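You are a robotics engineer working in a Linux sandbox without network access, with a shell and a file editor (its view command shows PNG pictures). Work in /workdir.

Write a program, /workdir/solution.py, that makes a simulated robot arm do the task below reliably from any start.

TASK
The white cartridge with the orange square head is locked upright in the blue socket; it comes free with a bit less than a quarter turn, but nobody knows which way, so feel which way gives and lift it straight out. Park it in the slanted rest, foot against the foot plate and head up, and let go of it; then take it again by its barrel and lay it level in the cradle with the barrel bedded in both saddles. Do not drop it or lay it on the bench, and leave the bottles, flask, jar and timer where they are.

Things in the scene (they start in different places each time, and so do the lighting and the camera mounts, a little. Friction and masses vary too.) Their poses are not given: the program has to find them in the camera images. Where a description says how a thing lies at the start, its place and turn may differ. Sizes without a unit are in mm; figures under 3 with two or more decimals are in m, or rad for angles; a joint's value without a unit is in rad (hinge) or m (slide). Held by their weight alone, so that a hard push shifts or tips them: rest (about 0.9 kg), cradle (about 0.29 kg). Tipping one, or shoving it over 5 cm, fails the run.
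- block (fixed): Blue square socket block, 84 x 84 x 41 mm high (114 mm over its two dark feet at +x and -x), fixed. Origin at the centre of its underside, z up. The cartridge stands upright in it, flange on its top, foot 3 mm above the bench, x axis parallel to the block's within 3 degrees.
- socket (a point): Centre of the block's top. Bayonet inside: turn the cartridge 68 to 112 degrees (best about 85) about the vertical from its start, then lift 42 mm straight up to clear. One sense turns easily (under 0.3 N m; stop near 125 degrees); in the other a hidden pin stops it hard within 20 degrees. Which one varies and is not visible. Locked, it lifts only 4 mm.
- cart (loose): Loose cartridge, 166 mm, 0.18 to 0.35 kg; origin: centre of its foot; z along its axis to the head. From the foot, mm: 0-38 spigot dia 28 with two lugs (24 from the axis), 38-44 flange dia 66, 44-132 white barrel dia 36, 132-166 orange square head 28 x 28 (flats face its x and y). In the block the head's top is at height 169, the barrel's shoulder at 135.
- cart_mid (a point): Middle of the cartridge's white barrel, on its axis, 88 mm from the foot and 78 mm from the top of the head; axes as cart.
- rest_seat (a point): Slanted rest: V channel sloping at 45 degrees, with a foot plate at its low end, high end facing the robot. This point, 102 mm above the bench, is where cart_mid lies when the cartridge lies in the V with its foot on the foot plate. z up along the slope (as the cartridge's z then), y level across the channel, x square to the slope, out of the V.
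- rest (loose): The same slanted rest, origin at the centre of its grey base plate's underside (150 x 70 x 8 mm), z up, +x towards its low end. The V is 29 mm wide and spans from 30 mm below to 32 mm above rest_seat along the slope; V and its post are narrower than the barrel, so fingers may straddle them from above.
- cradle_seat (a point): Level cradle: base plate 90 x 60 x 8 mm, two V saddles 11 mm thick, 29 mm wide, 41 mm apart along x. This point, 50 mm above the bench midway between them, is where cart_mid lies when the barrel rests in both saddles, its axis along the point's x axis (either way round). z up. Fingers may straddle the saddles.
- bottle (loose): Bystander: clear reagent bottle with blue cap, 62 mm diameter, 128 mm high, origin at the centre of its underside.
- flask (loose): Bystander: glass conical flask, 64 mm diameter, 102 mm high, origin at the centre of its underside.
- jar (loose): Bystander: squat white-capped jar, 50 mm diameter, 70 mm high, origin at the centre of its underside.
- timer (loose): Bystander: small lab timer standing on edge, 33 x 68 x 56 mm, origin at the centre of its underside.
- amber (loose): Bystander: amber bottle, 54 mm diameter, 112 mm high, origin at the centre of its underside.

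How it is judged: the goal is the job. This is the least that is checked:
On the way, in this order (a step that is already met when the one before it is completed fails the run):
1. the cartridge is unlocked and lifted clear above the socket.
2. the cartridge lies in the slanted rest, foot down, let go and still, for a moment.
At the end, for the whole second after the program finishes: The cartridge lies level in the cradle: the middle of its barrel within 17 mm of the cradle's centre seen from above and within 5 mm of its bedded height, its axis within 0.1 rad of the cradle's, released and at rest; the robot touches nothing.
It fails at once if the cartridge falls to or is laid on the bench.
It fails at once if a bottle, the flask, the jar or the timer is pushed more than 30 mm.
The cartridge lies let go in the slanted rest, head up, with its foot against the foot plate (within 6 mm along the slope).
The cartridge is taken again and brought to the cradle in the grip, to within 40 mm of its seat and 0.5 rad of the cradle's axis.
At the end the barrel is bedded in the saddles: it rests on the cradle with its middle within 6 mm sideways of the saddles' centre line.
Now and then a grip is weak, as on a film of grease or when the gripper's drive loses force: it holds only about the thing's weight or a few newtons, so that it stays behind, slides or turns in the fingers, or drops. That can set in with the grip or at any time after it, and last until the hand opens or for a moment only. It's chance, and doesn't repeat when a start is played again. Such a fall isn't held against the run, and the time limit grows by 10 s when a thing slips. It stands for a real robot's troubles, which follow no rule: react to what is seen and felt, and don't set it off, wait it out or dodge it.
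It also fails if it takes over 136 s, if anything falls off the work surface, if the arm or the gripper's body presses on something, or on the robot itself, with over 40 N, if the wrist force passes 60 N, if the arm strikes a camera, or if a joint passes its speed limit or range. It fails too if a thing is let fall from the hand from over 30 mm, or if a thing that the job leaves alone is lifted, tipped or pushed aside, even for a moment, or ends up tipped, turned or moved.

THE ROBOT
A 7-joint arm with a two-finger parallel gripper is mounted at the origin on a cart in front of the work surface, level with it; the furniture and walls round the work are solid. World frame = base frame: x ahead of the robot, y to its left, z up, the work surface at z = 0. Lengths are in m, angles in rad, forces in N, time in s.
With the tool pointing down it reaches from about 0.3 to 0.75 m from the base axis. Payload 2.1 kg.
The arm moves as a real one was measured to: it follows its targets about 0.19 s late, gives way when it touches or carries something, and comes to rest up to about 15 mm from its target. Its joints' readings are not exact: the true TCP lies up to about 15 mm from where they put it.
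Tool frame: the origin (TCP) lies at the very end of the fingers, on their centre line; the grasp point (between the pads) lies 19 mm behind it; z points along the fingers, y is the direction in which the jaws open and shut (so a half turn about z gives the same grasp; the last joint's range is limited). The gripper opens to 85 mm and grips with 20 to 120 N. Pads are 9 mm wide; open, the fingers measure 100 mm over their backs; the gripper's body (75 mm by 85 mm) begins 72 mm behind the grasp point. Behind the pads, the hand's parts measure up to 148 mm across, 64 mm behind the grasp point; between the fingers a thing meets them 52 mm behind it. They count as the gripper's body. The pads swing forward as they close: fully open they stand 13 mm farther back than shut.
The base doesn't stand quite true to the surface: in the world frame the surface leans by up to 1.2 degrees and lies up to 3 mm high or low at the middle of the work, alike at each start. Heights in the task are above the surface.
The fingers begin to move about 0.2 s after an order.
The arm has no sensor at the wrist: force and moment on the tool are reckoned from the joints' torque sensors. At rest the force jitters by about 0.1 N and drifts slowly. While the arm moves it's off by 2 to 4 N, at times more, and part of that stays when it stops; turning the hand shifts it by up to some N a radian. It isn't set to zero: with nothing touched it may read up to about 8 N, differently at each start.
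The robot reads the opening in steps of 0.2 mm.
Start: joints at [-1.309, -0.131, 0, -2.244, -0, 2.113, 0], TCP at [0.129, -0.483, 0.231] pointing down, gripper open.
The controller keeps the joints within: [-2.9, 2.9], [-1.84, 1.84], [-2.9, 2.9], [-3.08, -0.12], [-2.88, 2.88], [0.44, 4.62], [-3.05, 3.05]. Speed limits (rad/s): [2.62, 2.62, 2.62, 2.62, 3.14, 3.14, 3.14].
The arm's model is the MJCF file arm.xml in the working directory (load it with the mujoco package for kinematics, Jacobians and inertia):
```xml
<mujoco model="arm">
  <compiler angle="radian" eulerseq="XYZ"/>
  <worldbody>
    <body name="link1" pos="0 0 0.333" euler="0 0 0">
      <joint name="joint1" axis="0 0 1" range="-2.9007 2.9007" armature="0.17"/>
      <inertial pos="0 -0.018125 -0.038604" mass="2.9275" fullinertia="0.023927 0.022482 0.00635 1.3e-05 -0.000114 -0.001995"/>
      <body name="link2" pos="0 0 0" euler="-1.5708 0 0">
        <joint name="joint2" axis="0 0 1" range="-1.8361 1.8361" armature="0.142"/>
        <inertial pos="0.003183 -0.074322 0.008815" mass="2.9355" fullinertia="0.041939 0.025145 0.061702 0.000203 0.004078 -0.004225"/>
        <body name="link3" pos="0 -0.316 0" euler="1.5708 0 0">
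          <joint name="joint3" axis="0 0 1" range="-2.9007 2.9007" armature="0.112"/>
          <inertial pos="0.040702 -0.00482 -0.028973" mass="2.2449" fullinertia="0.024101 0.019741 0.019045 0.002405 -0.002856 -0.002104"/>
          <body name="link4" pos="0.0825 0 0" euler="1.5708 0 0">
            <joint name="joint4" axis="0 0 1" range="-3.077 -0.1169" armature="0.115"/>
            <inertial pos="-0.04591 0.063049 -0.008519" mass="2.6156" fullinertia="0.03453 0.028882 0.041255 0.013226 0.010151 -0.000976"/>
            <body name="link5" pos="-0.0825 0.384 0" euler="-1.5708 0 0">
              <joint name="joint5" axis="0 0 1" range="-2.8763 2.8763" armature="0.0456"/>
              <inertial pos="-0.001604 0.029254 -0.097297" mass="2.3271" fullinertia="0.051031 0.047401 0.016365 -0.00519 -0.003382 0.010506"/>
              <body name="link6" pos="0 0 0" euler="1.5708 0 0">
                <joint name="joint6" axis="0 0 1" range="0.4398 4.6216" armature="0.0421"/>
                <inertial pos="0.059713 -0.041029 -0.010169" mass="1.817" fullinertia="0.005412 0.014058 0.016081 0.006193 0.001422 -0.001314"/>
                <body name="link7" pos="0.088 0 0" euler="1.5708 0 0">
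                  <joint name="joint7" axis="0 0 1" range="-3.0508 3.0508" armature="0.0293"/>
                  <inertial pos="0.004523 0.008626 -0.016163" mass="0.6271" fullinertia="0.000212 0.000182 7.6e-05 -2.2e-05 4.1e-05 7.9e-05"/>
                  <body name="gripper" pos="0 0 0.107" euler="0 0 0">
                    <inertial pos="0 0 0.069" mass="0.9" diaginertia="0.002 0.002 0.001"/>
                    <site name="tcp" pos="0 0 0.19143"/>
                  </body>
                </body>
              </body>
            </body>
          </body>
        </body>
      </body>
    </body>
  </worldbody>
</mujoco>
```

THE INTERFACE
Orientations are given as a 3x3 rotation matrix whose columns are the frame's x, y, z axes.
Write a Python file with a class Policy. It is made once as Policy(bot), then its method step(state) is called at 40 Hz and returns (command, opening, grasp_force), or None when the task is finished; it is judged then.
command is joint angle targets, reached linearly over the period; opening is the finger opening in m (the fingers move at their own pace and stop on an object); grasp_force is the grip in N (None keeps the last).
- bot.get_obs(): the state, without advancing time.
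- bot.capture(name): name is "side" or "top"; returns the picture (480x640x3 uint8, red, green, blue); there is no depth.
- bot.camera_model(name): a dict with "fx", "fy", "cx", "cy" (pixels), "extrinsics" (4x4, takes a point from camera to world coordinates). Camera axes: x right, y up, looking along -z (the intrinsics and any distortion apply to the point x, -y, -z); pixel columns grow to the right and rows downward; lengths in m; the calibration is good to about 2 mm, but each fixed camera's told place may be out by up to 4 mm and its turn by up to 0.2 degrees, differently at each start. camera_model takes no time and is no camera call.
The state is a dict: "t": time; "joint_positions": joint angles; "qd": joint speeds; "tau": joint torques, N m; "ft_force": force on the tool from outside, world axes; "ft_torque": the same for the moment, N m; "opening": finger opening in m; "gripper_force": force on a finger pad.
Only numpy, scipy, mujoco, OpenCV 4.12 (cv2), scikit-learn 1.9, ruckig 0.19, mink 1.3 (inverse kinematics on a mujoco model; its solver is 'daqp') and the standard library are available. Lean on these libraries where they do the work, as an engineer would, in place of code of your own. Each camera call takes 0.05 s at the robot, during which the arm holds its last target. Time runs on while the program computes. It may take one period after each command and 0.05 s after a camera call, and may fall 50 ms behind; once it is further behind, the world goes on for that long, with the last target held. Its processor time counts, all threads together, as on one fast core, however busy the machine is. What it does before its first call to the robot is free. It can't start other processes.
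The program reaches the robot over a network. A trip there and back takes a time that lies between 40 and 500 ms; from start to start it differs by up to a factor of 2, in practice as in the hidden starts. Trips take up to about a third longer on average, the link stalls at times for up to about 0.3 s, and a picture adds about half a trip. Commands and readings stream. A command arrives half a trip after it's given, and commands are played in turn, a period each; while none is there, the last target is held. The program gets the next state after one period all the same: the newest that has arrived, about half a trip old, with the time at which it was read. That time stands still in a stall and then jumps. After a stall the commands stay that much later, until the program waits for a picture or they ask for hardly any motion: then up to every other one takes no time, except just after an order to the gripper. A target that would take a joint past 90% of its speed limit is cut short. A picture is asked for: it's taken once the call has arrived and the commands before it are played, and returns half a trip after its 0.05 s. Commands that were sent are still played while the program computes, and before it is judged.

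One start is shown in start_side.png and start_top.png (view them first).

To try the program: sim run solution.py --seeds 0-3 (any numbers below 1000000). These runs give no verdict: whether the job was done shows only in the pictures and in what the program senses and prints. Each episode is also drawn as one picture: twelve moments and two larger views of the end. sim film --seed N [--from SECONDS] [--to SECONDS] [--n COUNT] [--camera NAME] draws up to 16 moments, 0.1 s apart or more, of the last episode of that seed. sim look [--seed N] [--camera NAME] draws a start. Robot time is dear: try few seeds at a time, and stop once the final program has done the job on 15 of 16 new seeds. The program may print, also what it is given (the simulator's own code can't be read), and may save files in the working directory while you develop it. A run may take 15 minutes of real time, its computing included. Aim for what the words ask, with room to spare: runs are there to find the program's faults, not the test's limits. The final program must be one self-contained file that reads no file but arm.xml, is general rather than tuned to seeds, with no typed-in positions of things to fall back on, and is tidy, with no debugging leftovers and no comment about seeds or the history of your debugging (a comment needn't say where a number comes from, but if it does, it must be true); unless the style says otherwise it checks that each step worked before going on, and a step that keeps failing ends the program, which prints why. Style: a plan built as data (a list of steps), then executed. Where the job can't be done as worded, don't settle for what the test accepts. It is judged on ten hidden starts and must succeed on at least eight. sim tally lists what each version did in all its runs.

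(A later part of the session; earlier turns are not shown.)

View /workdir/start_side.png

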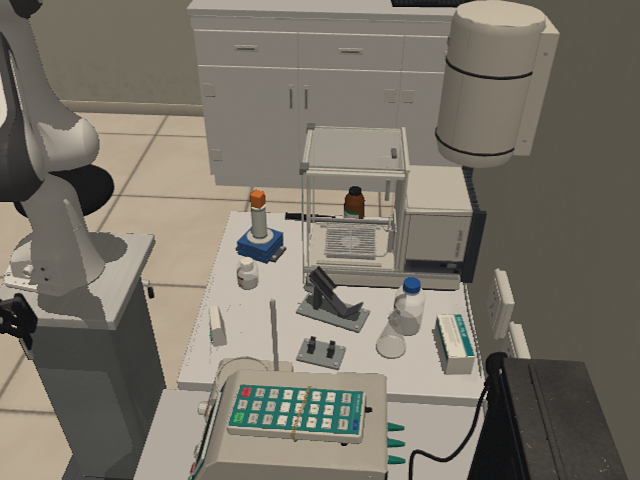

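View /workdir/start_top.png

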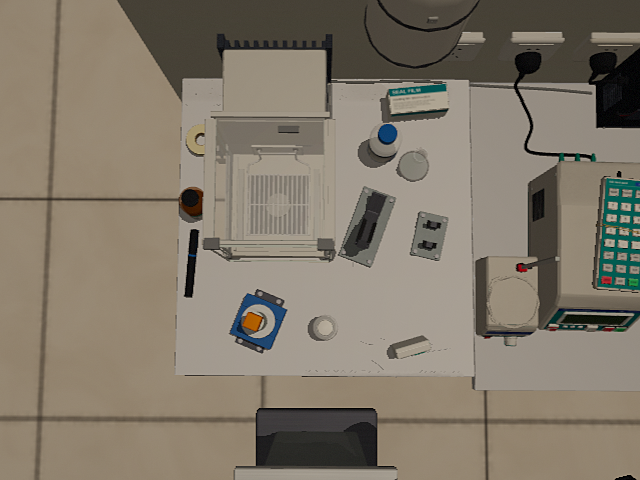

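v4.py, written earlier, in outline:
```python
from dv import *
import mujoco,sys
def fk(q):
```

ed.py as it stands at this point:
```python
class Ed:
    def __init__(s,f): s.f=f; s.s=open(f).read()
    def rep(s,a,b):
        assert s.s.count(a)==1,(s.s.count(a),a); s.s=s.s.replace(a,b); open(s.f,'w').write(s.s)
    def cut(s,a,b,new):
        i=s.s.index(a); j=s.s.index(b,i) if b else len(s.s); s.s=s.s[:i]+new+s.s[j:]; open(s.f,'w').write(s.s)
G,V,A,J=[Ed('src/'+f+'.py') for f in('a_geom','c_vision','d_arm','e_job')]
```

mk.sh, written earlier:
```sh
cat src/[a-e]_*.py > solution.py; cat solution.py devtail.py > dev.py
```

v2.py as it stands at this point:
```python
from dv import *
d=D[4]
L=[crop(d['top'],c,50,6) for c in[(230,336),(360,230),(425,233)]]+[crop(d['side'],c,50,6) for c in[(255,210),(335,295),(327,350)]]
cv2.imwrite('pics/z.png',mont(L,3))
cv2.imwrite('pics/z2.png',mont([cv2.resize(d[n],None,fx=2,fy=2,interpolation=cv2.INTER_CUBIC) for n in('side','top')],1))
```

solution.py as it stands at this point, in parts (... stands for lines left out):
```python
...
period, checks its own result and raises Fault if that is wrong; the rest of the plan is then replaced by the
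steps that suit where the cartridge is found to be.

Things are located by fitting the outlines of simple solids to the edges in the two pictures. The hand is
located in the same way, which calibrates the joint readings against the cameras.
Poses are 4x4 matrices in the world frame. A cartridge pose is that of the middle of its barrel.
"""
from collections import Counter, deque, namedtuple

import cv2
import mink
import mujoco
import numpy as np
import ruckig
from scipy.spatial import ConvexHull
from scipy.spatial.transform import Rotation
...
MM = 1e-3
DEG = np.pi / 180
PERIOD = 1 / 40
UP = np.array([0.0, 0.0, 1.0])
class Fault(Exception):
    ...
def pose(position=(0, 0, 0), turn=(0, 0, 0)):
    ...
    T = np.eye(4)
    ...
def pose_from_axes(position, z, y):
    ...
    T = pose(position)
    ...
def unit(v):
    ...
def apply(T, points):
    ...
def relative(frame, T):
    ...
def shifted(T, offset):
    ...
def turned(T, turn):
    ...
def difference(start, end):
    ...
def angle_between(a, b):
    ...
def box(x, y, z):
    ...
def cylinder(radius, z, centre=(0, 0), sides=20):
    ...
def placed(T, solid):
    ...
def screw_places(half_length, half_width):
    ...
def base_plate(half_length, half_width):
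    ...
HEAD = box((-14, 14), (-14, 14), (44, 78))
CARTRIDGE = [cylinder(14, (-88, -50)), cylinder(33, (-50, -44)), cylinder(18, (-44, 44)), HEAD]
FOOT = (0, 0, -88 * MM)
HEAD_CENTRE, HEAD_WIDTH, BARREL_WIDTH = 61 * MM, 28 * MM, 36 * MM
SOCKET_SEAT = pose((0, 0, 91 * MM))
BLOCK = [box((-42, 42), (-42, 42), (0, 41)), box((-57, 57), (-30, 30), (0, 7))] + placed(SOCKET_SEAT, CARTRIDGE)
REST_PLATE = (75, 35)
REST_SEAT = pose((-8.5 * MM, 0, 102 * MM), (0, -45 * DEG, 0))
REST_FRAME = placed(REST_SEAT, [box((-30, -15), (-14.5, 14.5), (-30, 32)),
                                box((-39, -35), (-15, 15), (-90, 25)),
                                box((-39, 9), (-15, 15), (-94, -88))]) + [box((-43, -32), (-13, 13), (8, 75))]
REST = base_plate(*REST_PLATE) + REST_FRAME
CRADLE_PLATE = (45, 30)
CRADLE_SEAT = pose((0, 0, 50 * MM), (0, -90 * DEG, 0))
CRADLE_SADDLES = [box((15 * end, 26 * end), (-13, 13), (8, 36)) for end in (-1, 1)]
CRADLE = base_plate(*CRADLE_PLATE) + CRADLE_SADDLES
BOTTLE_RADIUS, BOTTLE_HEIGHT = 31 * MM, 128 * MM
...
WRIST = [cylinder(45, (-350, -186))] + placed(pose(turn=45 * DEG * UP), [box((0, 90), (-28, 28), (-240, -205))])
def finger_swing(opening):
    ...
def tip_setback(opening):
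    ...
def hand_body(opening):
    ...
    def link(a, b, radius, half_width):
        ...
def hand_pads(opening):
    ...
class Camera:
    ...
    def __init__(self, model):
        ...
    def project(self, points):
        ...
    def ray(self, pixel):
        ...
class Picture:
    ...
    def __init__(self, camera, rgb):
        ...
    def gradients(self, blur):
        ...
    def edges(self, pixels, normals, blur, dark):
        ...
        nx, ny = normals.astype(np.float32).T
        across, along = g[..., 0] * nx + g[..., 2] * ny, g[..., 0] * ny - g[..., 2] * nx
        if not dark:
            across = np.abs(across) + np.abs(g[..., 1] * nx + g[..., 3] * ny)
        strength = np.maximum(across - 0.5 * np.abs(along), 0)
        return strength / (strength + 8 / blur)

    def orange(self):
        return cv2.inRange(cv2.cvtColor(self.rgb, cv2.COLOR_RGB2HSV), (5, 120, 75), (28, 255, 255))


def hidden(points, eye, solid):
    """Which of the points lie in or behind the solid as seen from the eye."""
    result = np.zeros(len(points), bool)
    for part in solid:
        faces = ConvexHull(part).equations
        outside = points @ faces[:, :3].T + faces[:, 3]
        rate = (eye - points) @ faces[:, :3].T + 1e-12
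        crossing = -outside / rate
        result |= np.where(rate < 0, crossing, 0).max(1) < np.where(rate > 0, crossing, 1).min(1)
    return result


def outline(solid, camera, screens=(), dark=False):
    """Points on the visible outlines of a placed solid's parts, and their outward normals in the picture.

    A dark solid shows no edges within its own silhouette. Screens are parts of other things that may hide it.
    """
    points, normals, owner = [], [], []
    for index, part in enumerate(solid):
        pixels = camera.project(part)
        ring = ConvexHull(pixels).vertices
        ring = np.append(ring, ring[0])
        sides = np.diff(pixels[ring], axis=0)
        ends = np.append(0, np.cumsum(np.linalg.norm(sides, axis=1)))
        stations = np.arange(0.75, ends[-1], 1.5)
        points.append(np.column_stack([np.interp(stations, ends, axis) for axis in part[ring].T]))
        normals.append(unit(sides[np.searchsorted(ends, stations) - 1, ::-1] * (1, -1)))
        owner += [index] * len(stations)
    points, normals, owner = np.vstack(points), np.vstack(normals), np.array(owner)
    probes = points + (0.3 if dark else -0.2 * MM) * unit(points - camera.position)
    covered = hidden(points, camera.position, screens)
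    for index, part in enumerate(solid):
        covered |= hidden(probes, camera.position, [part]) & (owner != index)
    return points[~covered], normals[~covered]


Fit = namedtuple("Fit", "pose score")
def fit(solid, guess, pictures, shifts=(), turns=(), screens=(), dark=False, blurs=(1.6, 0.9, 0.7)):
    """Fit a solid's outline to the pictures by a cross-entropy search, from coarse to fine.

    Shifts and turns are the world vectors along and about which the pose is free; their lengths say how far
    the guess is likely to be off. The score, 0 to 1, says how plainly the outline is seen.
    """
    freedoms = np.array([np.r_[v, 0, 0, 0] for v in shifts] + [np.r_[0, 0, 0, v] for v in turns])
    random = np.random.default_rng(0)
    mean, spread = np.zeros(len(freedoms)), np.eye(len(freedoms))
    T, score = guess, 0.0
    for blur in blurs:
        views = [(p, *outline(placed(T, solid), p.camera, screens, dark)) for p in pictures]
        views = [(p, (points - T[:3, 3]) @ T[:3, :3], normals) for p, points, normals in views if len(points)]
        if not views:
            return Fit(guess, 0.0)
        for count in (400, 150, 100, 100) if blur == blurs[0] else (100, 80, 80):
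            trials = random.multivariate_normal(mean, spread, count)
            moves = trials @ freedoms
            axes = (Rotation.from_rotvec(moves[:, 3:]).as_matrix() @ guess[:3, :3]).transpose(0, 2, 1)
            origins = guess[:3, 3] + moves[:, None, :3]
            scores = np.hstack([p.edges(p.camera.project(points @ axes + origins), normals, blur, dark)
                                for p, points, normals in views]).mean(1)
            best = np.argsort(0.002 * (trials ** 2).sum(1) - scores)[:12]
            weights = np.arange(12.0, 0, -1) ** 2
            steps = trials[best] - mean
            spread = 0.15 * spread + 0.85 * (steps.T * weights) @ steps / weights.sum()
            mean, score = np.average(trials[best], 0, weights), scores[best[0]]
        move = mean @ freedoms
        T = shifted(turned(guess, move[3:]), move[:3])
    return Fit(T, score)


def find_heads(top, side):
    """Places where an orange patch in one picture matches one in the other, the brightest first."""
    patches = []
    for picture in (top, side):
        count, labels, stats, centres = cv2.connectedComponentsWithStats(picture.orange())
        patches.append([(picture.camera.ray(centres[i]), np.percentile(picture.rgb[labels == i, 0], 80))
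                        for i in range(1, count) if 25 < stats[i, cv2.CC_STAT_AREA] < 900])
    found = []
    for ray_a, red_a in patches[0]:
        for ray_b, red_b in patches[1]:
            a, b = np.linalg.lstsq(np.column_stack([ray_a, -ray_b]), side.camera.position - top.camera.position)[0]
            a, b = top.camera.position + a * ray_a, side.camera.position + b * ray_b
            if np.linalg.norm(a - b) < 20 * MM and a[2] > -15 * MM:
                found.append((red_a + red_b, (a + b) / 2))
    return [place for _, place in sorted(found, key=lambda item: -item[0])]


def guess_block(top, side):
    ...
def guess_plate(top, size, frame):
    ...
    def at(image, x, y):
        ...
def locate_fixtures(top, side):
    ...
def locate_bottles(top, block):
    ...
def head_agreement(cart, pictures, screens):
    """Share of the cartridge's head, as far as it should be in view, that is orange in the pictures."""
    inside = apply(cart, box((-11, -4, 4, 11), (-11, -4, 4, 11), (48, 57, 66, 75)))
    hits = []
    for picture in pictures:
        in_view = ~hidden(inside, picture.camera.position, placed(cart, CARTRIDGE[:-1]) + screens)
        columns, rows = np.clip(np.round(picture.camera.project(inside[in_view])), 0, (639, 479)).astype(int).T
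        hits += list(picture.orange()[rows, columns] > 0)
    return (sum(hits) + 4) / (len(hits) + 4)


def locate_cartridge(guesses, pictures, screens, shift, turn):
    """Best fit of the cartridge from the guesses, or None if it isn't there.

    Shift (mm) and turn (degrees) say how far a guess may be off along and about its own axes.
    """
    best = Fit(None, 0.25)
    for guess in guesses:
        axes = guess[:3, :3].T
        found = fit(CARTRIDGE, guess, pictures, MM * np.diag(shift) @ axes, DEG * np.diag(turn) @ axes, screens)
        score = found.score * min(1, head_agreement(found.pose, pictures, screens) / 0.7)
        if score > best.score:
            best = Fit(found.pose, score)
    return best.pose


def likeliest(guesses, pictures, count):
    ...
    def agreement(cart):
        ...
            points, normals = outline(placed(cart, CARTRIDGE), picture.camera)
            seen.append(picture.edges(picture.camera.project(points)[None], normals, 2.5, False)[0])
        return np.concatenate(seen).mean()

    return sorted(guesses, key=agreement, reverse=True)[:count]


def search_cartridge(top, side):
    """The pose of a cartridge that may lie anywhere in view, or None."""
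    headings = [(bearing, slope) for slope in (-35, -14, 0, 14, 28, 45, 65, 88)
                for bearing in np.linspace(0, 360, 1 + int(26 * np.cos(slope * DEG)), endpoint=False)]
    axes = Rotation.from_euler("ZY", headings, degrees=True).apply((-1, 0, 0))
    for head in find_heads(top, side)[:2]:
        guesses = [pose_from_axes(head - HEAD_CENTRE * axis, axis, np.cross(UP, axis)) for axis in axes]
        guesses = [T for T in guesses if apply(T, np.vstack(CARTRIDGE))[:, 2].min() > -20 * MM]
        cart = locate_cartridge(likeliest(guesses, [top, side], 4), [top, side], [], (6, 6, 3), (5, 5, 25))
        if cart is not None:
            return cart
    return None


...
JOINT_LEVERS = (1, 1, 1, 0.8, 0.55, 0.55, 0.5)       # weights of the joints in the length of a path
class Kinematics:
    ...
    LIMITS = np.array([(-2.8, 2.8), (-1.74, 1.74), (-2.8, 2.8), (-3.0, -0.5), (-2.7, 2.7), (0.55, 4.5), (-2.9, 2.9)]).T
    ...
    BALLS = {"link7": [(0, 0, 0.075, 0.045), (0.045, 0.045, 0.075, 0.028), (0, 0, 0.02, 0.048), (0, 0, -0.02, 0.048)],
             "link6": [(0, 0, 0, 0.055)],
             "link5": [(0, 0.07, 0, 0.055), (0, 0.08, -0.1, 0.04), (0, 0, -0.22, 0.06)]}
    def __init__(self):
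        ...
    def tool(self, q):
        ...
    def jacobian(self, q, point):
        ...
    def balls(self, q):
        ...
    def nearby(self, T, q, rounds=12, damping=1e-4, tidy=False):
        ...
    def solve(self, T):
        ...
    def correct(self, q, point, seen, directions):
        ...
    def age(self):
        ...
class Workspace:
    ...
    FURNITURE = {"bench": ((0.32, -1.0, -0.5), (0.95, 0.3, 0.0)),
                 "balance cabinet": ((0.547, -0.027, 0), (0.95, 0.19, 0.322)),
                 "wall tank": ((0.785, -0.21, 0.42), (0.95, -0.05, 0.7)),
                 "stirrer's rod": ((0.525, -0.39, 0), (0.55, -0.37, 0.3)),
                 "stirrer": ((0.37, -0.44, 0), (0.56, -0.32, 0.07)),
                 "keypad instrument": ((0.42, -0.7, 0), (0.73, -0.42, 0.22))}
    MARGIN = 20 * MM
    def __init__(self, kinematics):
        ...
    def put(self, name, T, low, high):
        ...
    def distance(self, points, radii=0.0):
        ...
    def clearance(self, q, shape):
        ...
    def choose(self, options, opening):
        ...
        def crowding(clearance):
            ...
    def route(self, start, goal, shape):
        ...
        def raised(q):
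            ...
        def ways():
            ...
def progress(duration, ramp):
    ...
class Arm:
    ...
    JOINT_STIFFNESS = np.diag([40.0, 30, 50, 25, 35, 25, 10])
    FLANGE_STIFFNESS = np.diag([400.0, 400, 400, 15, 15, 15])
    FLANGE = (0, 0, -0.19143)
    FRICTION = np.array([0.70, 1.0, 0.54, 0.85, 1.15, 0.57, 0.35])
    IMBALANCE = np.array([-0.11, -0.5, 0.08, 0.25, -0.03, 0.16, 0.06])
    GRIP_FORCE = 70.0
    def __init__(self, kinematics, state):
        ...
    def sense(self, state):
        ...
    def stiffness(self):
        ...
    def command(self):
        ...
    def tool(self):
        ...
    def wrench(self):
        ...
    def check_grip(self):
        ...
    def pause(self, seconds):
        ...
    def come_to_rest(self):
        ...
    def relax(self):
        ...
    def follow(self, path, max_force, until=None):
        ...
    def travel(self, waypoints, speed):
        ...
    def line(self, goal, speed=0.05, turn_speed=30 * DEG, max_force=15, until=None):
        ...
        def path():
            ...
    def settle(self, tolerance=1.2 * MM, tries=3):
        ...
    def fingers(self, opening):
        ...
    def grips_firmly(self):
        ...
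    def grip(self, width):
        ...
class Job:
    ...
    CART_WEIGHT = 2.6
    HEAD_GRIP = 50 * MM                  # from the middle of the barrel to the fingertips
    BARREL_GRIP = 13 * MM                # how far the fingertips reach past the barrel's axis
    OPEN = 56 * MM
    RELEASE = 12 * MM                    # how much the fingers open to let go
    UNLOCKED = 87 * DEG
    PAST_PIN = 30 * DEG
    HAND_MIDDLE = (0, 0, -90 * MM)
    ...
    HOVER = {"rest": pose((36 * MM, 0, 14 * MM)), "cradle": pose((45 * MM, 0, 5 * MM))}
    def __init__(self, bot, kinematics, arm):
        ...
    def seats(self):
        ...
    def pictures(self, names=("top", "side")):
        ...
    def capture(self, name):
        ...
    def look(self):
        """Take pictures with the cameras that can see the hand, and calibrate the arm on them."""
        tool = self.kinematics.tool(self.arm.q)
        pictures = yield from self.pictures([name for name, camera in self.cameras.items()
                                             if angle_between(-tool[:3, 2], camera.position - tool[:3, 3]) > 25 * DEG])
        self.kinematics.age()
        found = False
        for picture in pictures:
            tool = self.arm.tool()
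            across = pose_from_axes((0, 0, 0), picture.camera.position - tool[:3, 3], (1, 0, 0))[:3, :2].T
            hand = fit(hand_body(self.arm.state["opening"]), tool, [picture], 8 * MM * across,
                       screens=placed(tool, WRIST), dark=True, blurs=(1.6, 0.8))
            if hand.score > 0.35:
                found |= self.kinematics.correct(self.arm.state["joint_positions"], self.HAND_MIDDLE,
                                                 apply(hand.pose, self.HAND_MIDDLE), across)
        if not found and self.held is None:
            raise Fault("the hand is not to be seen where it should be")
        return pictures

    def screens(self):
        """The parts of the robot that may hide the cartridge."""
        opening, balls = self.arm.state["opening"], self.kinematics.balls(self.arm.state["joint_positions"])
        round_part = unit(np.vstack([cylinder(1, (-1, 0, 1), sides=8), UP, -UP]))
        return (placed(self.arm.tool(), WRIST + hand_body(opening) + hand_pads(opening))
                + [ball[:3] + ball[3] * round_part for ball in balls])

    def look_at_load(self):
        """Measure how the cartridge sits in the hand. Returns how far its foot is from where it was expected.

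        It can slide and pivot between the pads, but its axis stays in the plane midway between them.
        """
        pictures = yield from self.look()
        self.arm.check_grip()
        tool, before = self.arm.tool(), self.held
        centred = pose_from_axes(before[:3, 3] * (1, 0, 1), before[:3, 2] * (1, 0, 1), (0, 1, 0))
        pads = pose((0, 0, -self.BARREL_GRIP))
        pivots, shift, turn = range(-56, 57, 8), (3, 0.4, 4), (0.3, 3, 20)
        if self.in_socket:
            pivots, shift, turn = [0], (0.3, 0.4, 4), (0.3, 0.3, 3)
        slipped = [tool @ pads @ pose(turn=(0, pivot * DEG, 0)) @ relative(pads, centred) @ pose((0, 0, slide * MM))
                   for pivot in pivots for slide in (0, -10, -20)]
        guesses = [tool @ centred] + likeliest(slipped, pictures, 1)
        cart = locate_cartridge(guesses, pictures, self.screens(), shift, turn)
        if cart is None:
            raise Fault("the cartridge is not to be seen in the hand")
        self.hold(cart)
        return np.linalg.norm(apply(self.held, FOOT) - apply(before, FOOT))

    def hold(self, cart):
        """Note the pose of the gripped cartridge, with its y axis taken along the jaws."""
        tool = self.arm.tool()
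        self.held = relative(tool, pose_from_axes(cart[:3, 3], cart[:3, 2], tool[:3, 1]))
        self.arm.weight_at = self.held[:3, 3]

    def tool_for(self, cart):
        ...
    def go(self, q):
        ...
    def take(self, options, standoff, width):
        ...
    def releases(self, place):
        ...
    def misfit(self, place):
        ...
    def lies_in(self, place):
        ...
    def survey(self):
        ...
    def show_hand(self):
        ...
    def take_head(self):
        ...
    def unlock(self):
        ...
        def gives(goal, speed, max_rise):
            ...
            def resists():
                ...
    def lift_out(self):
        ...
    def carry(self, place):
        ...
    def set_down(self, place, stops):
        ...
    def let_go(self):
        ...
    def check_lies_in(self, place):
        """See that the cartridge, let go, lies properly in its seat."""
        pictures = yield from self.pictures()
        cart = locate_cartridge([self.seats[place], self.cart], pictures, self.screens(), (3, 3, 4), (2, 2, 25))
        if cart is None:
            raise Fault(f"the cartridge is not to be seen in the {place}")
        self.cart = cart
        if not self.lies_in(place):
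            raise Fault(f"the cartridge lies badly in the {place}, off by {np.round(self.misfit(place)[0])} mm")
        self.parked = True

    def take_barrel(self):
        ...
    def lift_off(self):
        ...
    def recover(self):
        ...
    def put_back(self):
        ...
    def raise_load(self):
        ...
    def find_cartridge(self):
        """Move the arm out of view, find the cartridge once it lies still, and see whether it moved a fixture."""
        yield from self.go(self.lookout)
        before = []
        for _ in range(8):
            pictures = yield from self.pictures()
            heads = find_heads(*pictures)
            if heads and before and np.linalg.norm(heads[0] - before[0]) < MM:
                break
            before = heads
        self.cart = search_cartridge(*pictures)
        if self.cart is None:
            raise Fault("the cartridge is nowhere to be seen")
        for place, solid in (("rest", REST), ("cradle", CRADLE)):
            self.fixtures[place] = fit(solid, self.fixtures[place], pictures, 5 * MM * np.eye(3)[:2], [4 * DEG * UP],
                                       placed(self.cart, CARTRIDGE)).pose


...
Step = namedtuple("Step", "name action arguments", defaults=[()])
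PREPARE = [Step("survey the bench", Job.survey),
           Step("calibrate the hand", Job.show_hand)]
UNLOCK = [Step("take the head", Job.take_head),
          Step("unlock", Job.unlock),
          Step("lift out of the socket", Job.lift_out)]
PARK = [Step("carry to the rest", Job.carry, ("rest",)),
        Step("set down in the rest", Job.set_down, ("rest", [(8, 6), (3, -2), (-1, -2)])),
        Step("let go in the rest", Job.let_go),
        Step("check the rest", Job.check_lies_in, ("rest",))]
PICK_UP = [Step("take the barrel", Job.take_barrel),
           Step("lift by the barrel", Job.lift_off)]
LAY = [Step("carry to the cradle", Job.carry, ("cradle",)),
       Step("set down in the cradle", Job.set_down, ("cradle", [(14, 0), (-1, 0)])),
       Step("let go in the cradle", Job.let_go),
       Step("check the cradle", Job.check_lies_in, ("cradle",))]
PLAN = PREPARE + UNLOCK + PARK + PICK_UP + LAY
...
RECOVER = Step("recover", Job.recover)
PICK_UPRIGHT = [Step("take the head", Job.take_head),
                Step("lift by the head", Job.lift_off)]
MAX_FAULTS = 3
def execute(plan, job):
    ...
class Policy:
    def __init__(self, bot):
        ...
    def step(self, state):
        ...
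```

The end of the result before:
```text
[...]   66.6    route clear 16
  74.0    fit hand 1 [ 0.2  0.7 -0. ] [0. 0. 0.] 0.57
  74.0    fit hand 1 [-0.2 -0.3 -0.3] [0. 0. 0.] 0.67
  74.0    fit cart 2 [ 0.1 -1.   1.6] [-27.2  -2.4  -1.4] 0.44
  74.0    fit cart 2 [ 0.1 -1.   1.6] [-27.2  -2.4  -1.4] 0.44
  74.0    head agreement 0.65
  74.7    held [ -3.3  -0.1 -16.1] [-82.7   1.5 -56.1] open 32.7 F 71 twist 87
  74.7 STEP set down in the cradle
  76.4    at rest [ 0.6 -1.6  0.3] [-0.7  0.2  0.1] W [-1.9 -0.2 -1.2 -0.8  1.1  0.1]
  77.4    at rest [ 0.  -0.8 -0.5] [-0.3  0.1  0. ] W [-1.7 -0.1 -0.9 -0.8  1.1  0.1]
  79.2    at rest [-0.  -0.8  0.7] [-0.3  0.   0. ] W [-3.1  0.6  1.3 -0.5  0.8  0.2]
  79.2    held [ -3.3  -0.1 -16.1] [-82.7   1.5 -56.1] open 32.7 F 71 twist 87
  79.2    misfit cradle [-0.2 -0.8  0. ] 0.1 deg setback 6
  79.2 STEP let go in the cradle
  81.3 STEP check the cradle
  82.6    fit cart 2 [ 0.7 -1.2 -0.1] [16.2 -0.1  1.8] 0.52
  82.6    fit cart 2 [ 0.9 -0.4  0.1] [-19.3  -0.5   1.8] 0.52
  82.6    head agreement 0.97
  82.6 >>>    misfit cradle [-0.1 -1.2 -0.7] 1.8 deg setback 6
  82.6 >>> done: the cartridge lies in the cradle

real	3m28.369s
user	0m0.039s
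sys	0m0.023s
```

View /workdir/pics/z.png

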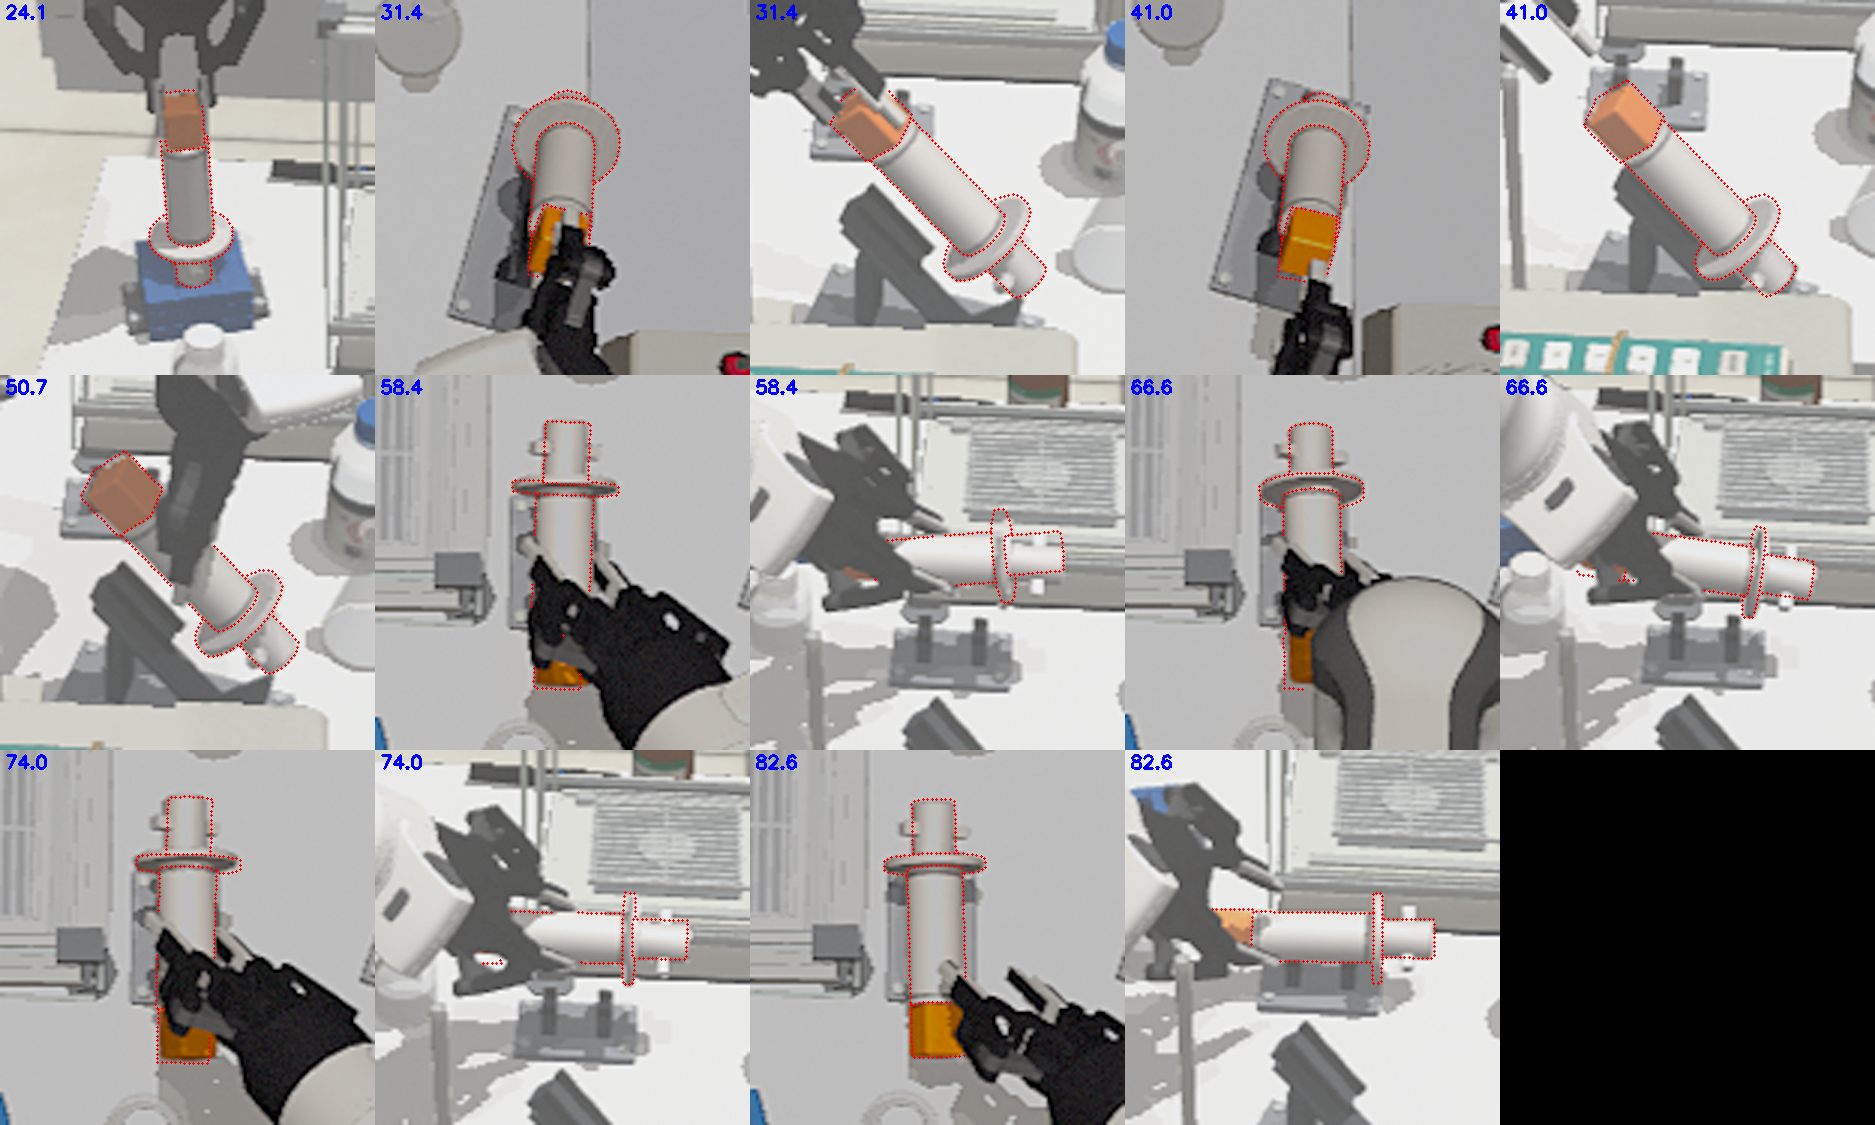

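```bash
cd /workdir; sed -n '/STEP take the barrel/,$p' data/r_47116.txt; cat > v11.py <<'E'
from v4 import *
exec(open('solution.py').read())
L=[]
for key,k,pi in(('45499',4,1),('45499',5,1),('45499',6,1),('47116',3,0),('47116',4,0)):
  R=pickle.load(open(f'data/r_{key}.pkl','rb'))
  t,g,T,P,scr,a=R['fits'][k];c,rgb=P[pi]
  C=Camera.__new__(Camera);C.__dict__.update(c);p=Picture(C,rgb)
  L.append(overlay(p,placed(g[0],CARTRIDGE),g[0][:3,3],52,6,scr,O=outline))
  u=np.round(C.project(apply(g[0],(0,0,.061)))).astype(int);print(t,rgb[u[1],u[0]],cv2.cvtColor(rgb,cv2.COLOR_RGB2HSV)[u[1]-3:u[1]+6:2,u[0]].tolist())
cv2.imwrite('pics/z.png',mont(L,3))
E
python v11.py
```

View /workdir/pics/z.png

```text
  42.1 STEP take the barrel
  42.1    choose -0.23 0.47 0.02 -1.79 0.08 2.19 0.16 z [ -4.9   9.  -99.5] clear 23
  42.1    route clear 35
  46.3    fit hand 1 [3.  1.5 1.8] [0. 0. 0.] 0.47
  48.8    at rest [ 0.2 -1.  -0.4] [-0.2 -0.  -0.1] W [ 0.1  1.7  1.3 -0.4  0.2 -0.2]
  49.7    held [ -3.2   0.6 -14.4] [-76.3   0.2 -64.6] open 32.5 F 71 twist 87
  49.7 STEP lift by the barrel
  51.9    fit hand 1 [-0.1 -0.1 -0.1] [0. 0. 0.] 0.49
  51.9    fit cart 1 [ 0.7 -0.8 -0.4] [-15.9   6.2  16.6] 0.34
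  51.9    fit cart 1 [ 0.6 -0.2 -1.9] [-5.  -5.5  2.5] 0.33
  51.9 >>> 51.9 s, lift by the barrel: the cartridge is not to be seen in the hand
  51.9 STEP recover
  52.7    at rest [ 0. -0.  0.] [-0. -0.  0.] W [ 0.2  1.1 -0.9 -0.3  0.1 -0.2]
  54.3    fit hand 1 [0.2 0.  0. ] [0. 0. 0.] 0.48
  54.3    fit cart 1 [ 0.3  0.6 -2.4] [ 14.5  -5.9 -15.4] 0.39
  54.3    fit cart 1 [ 0.3  0.6 -2.4] [ 14.5  -5.9 -15.4] 0.39
  54.3 >>> 54.3 s, recover: the cartridge is not to be seen in the hand
  54.3 STEP recover
  55.5    at rest [ 0. -0.  0.] [-0. -0. -0.] W [ 0.1  1.8 -1.7 -0.3 -0.  -0.3]
  57.1    fit hand 1 [ 0.5 -0.2 -0.2] [0. 0. 0.] 0.47
  57.1    fit cart 1 [ 0.3  0.1 -2.1] [ 0.7  0.4 -0.7] 0.37
  57.1    fit cart 1 [ 0.3  0.1 -2.1] [ 0.7  0.4 -0.7] 0.37
  57.1 >>> 57.1 s, recover: the cartridge is not to be seen in the hand
  57.1 STEP recover
  58.2    at rest [0. 0. 0.] [-0. -0.  0.] W [ 0.7  2.  -1.6 -0.4  0.1 -0.3]
  59.8    fit hand 1 [0.3 0.3 0.4] [0. 0. 0.] 0.44
  59.8    fit cart 1 [-0.   0.1 -1.6] [ 13.1  -4.6 -13.1] 0.42
  59.8    fit cart 1 [-0.   0.1 -1.6] [ 13.1  -4.6 -13.1] 0.42
  59.8    head agreement 0.50
  59.8    held [ -3.2  -0.  -12.8] [-76.1   0.2 -64.9] open 32.5 F 71 twist 87
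  59.8 STEP carry to the cradle
  59.8    choose -0.57 0.54 0.11 -2.31 -0.21 3.55 -0.01 z [ 62.4 -18.  -76.1] clear 33
  59.8    route clear 37
  64.7    fit hand 1 [-1.7 -0.5 -0.1] [0. 0. 0.] 0.58
  64.7    fit hand 1 [ 0.2 -0.9 -0.8] [0. 0. 0.] 0.36
  64.7    fit cart 2 [-0.6  0.4  1.9] [ 5.  -1.1  0.2] 0.48
  64.7    fit cart 2 [-0.6  0.4  1.9] [ 5.  -1.1  0.2] 0.48
  64.7    head agreement 0.50
  66.0    held [ -2.5  -0.2 -14.6] [-75.7   0.3 -65.4] open 32.5 F 71 twist 87
  66.0 STEP set down in the cradle
  67.8    at rest [0.6 0.1 1.8] [-0. -0.  0.] W [ 2.2  1.8 -0.3  0.2  1.6 -0.2]
  68.4    at rest [ 0.7 -0.   1.8] [-0. -0.  0.] W [ 1.8  1.8 -0.2  0.2  1.6 -0.2]
  68.9    at rest [ 0.4 -0.1  0.8] [-0.  0.  0.] W [ 2.1  2.   0.   0.2  1.6 -0.2]
  70.7    at rest [-0.7  0.1  1.2] [-0.  -0.1 -0. ] W [ 1.2  1.9  3.3  0.2  1.3 -0. ]
  70.7    held [ -2.5  -0.2 -14.6] [-75.7   0.3 -65.4] open 32.5 F 71 twist 87
  70.7    misfit cradle [ 0.2 -0.1  0.7] 0.1 deg setback 6
  70.7 STEP let go in the cradle
  72.8 STEP check the cradle
  74.2    fit cart 2 [-1.3  0.8  1. ] [-0.6  0.1  0.2] 0.47
  74.2    fit cart 2 [-0.4  0.8  0.6] [-0.6 -0.2  0. ] 0.47
  74.2    head agreement 0.50
  74.2 >>>    misfit cradle [1.  0.5 1.4] 0.2 deg setback 6
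  74.2 >>> done: the cartridge lies in the cradle
58.3917 [58 58 58] [[30, 4, 58], [30, 4, 60], [0, 0, 57], [0, 0, 56], [9, 119, 107]]
66.6 [55 56 55] [[60, 5, 56], [0, 4, 57], [0, 0, 56], [30, 9, 58], [0, 3, 76]]
73.9667 [59 59 59] [[0, 4, 60], [0, 4, 59], [150, 4, 59], [30, 4, 59], [90, 5, 53]]
51.875 [129  87  70] [[9, 112, 123], [9, 119, 129], [9, 114, 125], [9, 112, 125], [9, 111, 124]]
54.2917 [126  85  67] [[9, 116, 125], [8, 119, 131], [9, 116, 125], [9, 114, 125], [9, 115, 124]]
```

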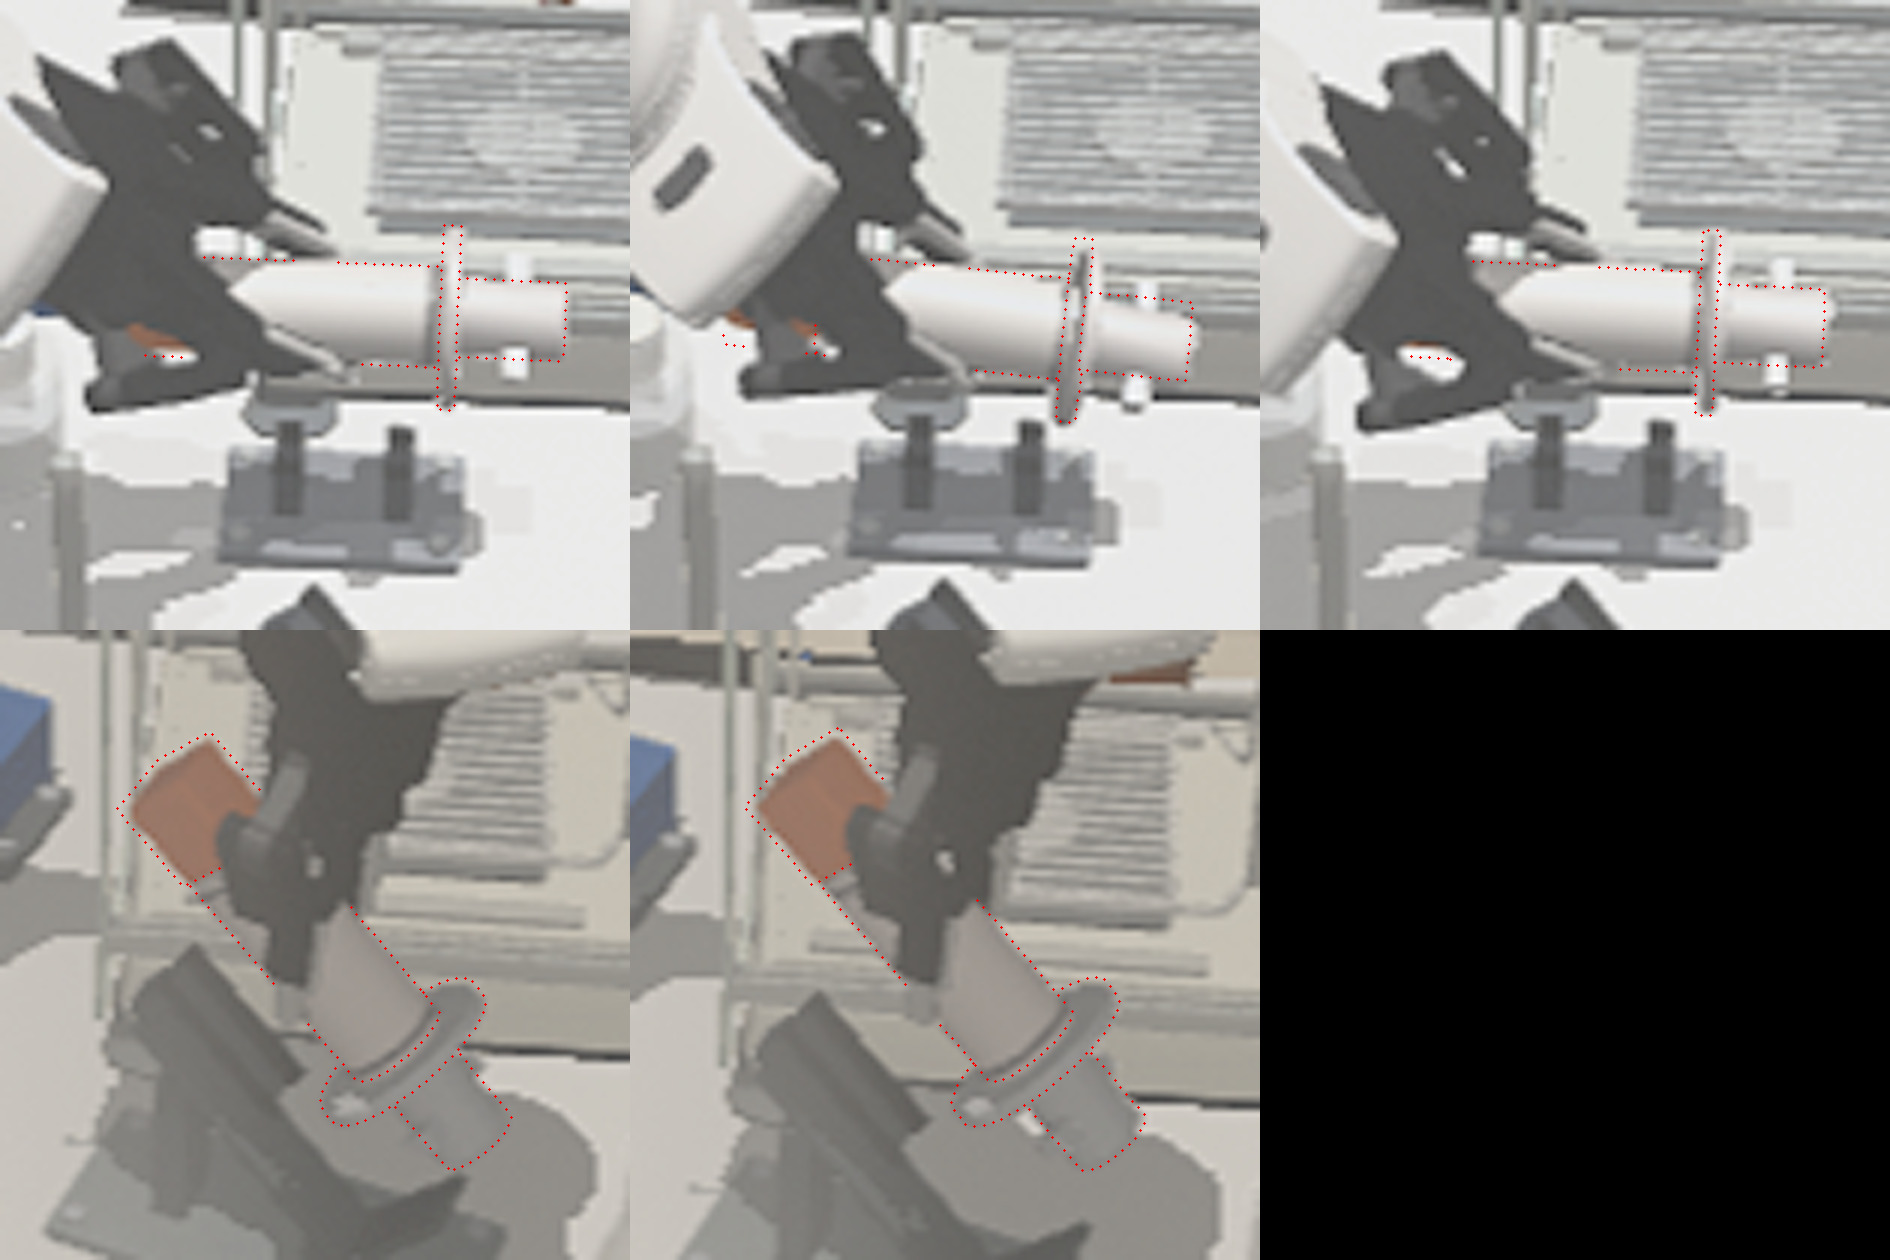

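```bash
cd /workdir; python - <<'E'
from ed import *
G.rep("from collections import Counter, deque, namedtuple\n","from collections import Counter, deque, namedtuple\nfrom functools import cached_property\n")
V.cut("    def orange(self)","\n\ndef hidden",'''    @cached_property
    def orange(self):
        """Mask of what is orange, once the colour of the light is taken out."""
        light = np.median(self.rgb[::8, ::8], axis=(0, 1))
        red, green, blue = cv2.split(self.rgb * np.float32(light.mean() / light))
        return np.uint8((1.45 * red > green + blue) & (red > 70) & (green > blue + 5) & (red > 1.1 * green))
''')
V.s=V.s.replace("picture.orange()","picture.orange")
V.cut("def locate_cartridge","def search_cartridge",'''def likeliest(solid, guesses, pictures, screens=(), blur=2.5):
    """Poses of a solid, sorted by how well its outline agrees with the pictures, the best first."""
    def agreement(T):
        seen = [np.zeros(5)]
        for picture in pictures:
            points, normals = outline(placed(T, solid), picture.camera, screens)
            if len(points):
                seen.append(picture.edges(picture.camera.project(points)[None], normals, blur, False)[0])
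        return np.concatenate(seen).mean()

    return sorted(guesses, key=agreement, reverse=True)


def locate_cartridge(guesses, pictures, screens, shift, tilt, sideways=None):
    """Best fit of the cartridge from the guesses, the earlier ones preferred; None if it isn't there.

    A guess may be off by `shift` (mm) along x, y and z, and by `tilt` (degrees) about x and y, where z is its
    axis and y is `sideways`, if that is given. Its spin shows in the head alone and is searched apart.
    """
    best = Fit(None, 0.22)
    for guess in guesses:
        axes = (guess if sideways is None else pose_from_axes((0, 0, 0), guess[:3, 2], sideways))[:3, :3].T
        shifts, turns = MM * np.diag(shift) @ axes, DEG * np.diag(tilt) @ axes[:2]
        rough = fit(CARTRIDGE, guess, pictures, shifts, turns, screens, blurs=(1.6, 0.9)).pose
        spins = [rough @ pose(turn=spin * DEG * UP) for spin in sorted(range(-42, 45, 6), key=abs)]
        spun = likeliest([HEAD], spins, pictures, screens, 1.6)[0]
        found = fit(CARTRIDGE, spun, pictures, shifts / 3, turns / 3, screens, blurs=(0.7,))
        score = found.score * min(1, head_agreement(found.pose, pictures, screens) / 0.6)
        if score > best.score + 0.03:
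            best = Fit(found.pose, score)
    return best.pose


''')
V.rep("likeliest(guesses, [top, side], 4), [top, side], [], (6, 6, 3), (5, 5, 25))","likeliest(CARTRIDGE, guesses, [top, side])[:4], [top, side], [], (5, 5, 3), (5, 5))")
V.rep("0.002 * (trials","0.003 * (trials")
# faces of screens are computed once
V.cut("def hidden","        outside =",'''def hulls(solid):
    """The face planes of each part of a placed solid."""
    return [ConvexHull(part).equations for part in solid]


def hidden(points, eye, screens):
    """Which of the points lie in or behind any of the hulls as seen from the eye."""
    result = np.zeros(len(points), bool)
    for faces in screens:
''')
V.rep("Screens are parts of other","Screens are hulls of other")
V.rep('''    for index, part in enumerate(solid):
        covered |= hidden(probes, camera.position, [part])''','''    for index, faces in enumerate(hulls(solid)):
        covered |= hidden(probes, camera.position, [faces])''')
V.rep("placed(cart, CARTRIDGE[:-1]) + screens","hulls(placed(cart, CARTRIDGE[:-1])) + screens")
J.rep("screens=placed(tool, WRIST)","screens=hulls(placed(tool, WRIST))")
J.rep('''        return (placed(self.arm.tool(), WRIST + hand_body(opening) + hand_pads(opening))
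                +''','''        return hulls(placed(self.arm.tool(), WRIST + hand_body(opening) + hand_pads(opening))
                     +''')
J.rep("placed(self.cart, CARTRIDGE)).pose","hulls(placed(self.cart, CARTRIDGE))).pose")
J.rep("before[:3, 2] * (1, 0, 1), (0, 1, 0))","before[:3, 2] * (1, 0, 1), before[:3, 1])")
J.rep("(3, 0.4, 4), (0.3, 3, 20)","(2.5, 0.4, 3), (0.3, 2)")
J.rep("(0.3, 0.3, 3)","(0.3, 0.3)")
J.cut("        guesses = [tool @ centred]","        if cart is None",'''        guesses = [tool @ centred]
        guesses += [T for T in likeliest(CARTRIDGE, slipped, pictures)[:1] if not np.allclose(T, guesses[0])]
        cart = locate_cartridge(guesses, pictures, self.screens(), shift, turn, tool[:3, 1])
''')
J.cut('        """Note the pose of the gripped',"        self.arm.weight_at",'''        """Note the pose of the gripped cartridge."""
        self.held = relative(self.arm.tool(), cart)
''')
J.s=J.s.replace("pivots, shift, turn =","pivots, shift, tilt =");J.rep("shift, turn, tool[:3, 1]","shift, tilt, tool[:3, 1]")
E
sh mk.sh; cat > t5.py <<'E'
from v4 import *
import time
exec(open('solution.py').read());np.set_printoptions(precision=1)
def cam(d):
    c=Camera.__new__(Camera);c.__dict__.update(d);return c
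for key in sys.argv[1:]:
  R=pickle.load(open(f'data/r_{key}.pkl','rb'))
  for t,g,T,P,scr,a in R['fits']:
    P=[Picture(cam(c),rgb) for c,rgb in P];tool=[p[3] for p in R['pics'] if p[0]['t']<=t+.01][-1]
    if scr and scr[0].shape[1]==3: scr=hulls(scr)
    inh=a[0][1]<1;t0=time.process_time()
    U=locate_cartridge(g,P,scr,*(((min(2.5,a[0][0]),.4,3),(.3,min(2,a[1][1])),tool[:3,1]) if inh else((3,3,4),(2,2))));t0=time.process_time()-t0
    h=relative(tool if inh else g[0],U);print(key,'%.1f'%t,inh,h[:3,3]/MM,h[:3,2]*100,'%.2f'%head_agreement(U,P,scr),'cpu %.2f'%t0)
for i,d in enumerate(D):
    top,side=[Picture(Camera(d[n+'_m']),d[n]) for n in('top','side')];print(i,[h/MM for h in find_heads(top,side)],top.orange.sum(),side.orange.sum())
E
OMP_NUM_THREADS=1 python t5.py 45499 47116
```

```text
45499 24.1 True [-0.5  0.1 49.3] [   0.2    0.2 -100. ] 1.00 cpu 0.82
45499 31.4 True [ 2.  -1.6 51.4] [  -0.5    0.1 -100. ] 0.94 cpu 1.00
45499 41.0 False [ 0.6  1.  -1.1] [ -0.3  -0.8 100. ] 1.00 cpu 0.38
45499 50.7 True [ -3.   -0.5 -15.6] [-77.1   0.2 -63.7] 1.00 cpu 0.20
45499 58.4 True [ -0.1  -1.7 -16.7] [-78.1   0.1 -62.4] 0.70 cpu 0.36
45499 66.6 True [ -4.6   1.3 -14.2] [-83.1   0.  -55.6] 0.68 cpu 0.44
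45499 74.0 True [ -2.   -0.2 -14.2] [-78.6   0.2 -61.8] 0.95 cpu 0.35
45499 82.6 False [-2.   1.6 -1. ] [ -1.6  -0.4 100. ] 0.97 cpu 0.39
47116 25.3 True [ 1.5 -0.3 46.7] [  -0.2    0.1 -100. ] 0.98 cpu 0.17
47116 33.4 True [ 5.7  3.1 48.4] [  -2.2   -0.1 -100. ] 0.87 cpu 0.39
47116 42.1 False [ 2.4 -0.6 -0.2] [ -1.    1.3 100. ] 1.00 cpu 0.42
47116 51.9 True [ -2.5   0.1 -12.9] [-76.   -0.1 -65. ] 0.96 cpu 0.18
47116 54.3 True [ -2.8  -0.1 -13.2] [-76.2  -0.2 -64.8] 0.95 cpu 0.24
47116 57.1 True [ -2.5  -0.  -12.6] [-75.5  -0.1 -65.6] 0.93 cpu 0.27
47116 59.8 True [ -3.   -0.4 -13.3] [-76.    0.  -65.1] 0.93 cpu 0.26
47116 64.7 True [ -4.3   1.  -13.5] [-77.1  -0.9 -63.7] 1.00 cpu 0.41
47116 74.2 False [0.5 0.6 1.5] [ -0.1   0.2 100. ] 0.93 cpu 0.42
0 [array([459.5, 133.3, 153.9])] 361 272
1 [array([419. , 120.8, 146.4]), array([662. , 250.3,  63.5])] 357 358
2 [array([428.4, 135. , 154.4])] 326 267
3 [array([434.5, 106.3, 149. ])] 315 246
4 [array([429.6, 153.1, 149.7]), array([680.5, 245.9,  68.8])] 447 351
5 [array([459.3,  91.2, 154.9]), array([667.4, 247.2,  71.4]), array([654.5, 232.6,  77.8])] 411 393
6 [array([463.1, 132.8, 154.1])] 289 313
7 [array([438.7, 117.3, 153. ]), array([656.4, 245.9,  70.3])] 368 425
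8 [array([422. , 164.4, 148. ]), array([643.5, 246.5,  67. ])] 541 329
9 [array([440. ,  68.5, 154.8]), array([654.7, 260.2,  56.3])] 336 441
10 [array([466. , 121.3, 156.9]), array([696.8, 239.9,  77.4]), array([702.2, 249.3,  23.2])] 451 383
11 [array([419.6,  92.8, 154.9]), array([663.6, 244.8,  73. ])] 340 324
```

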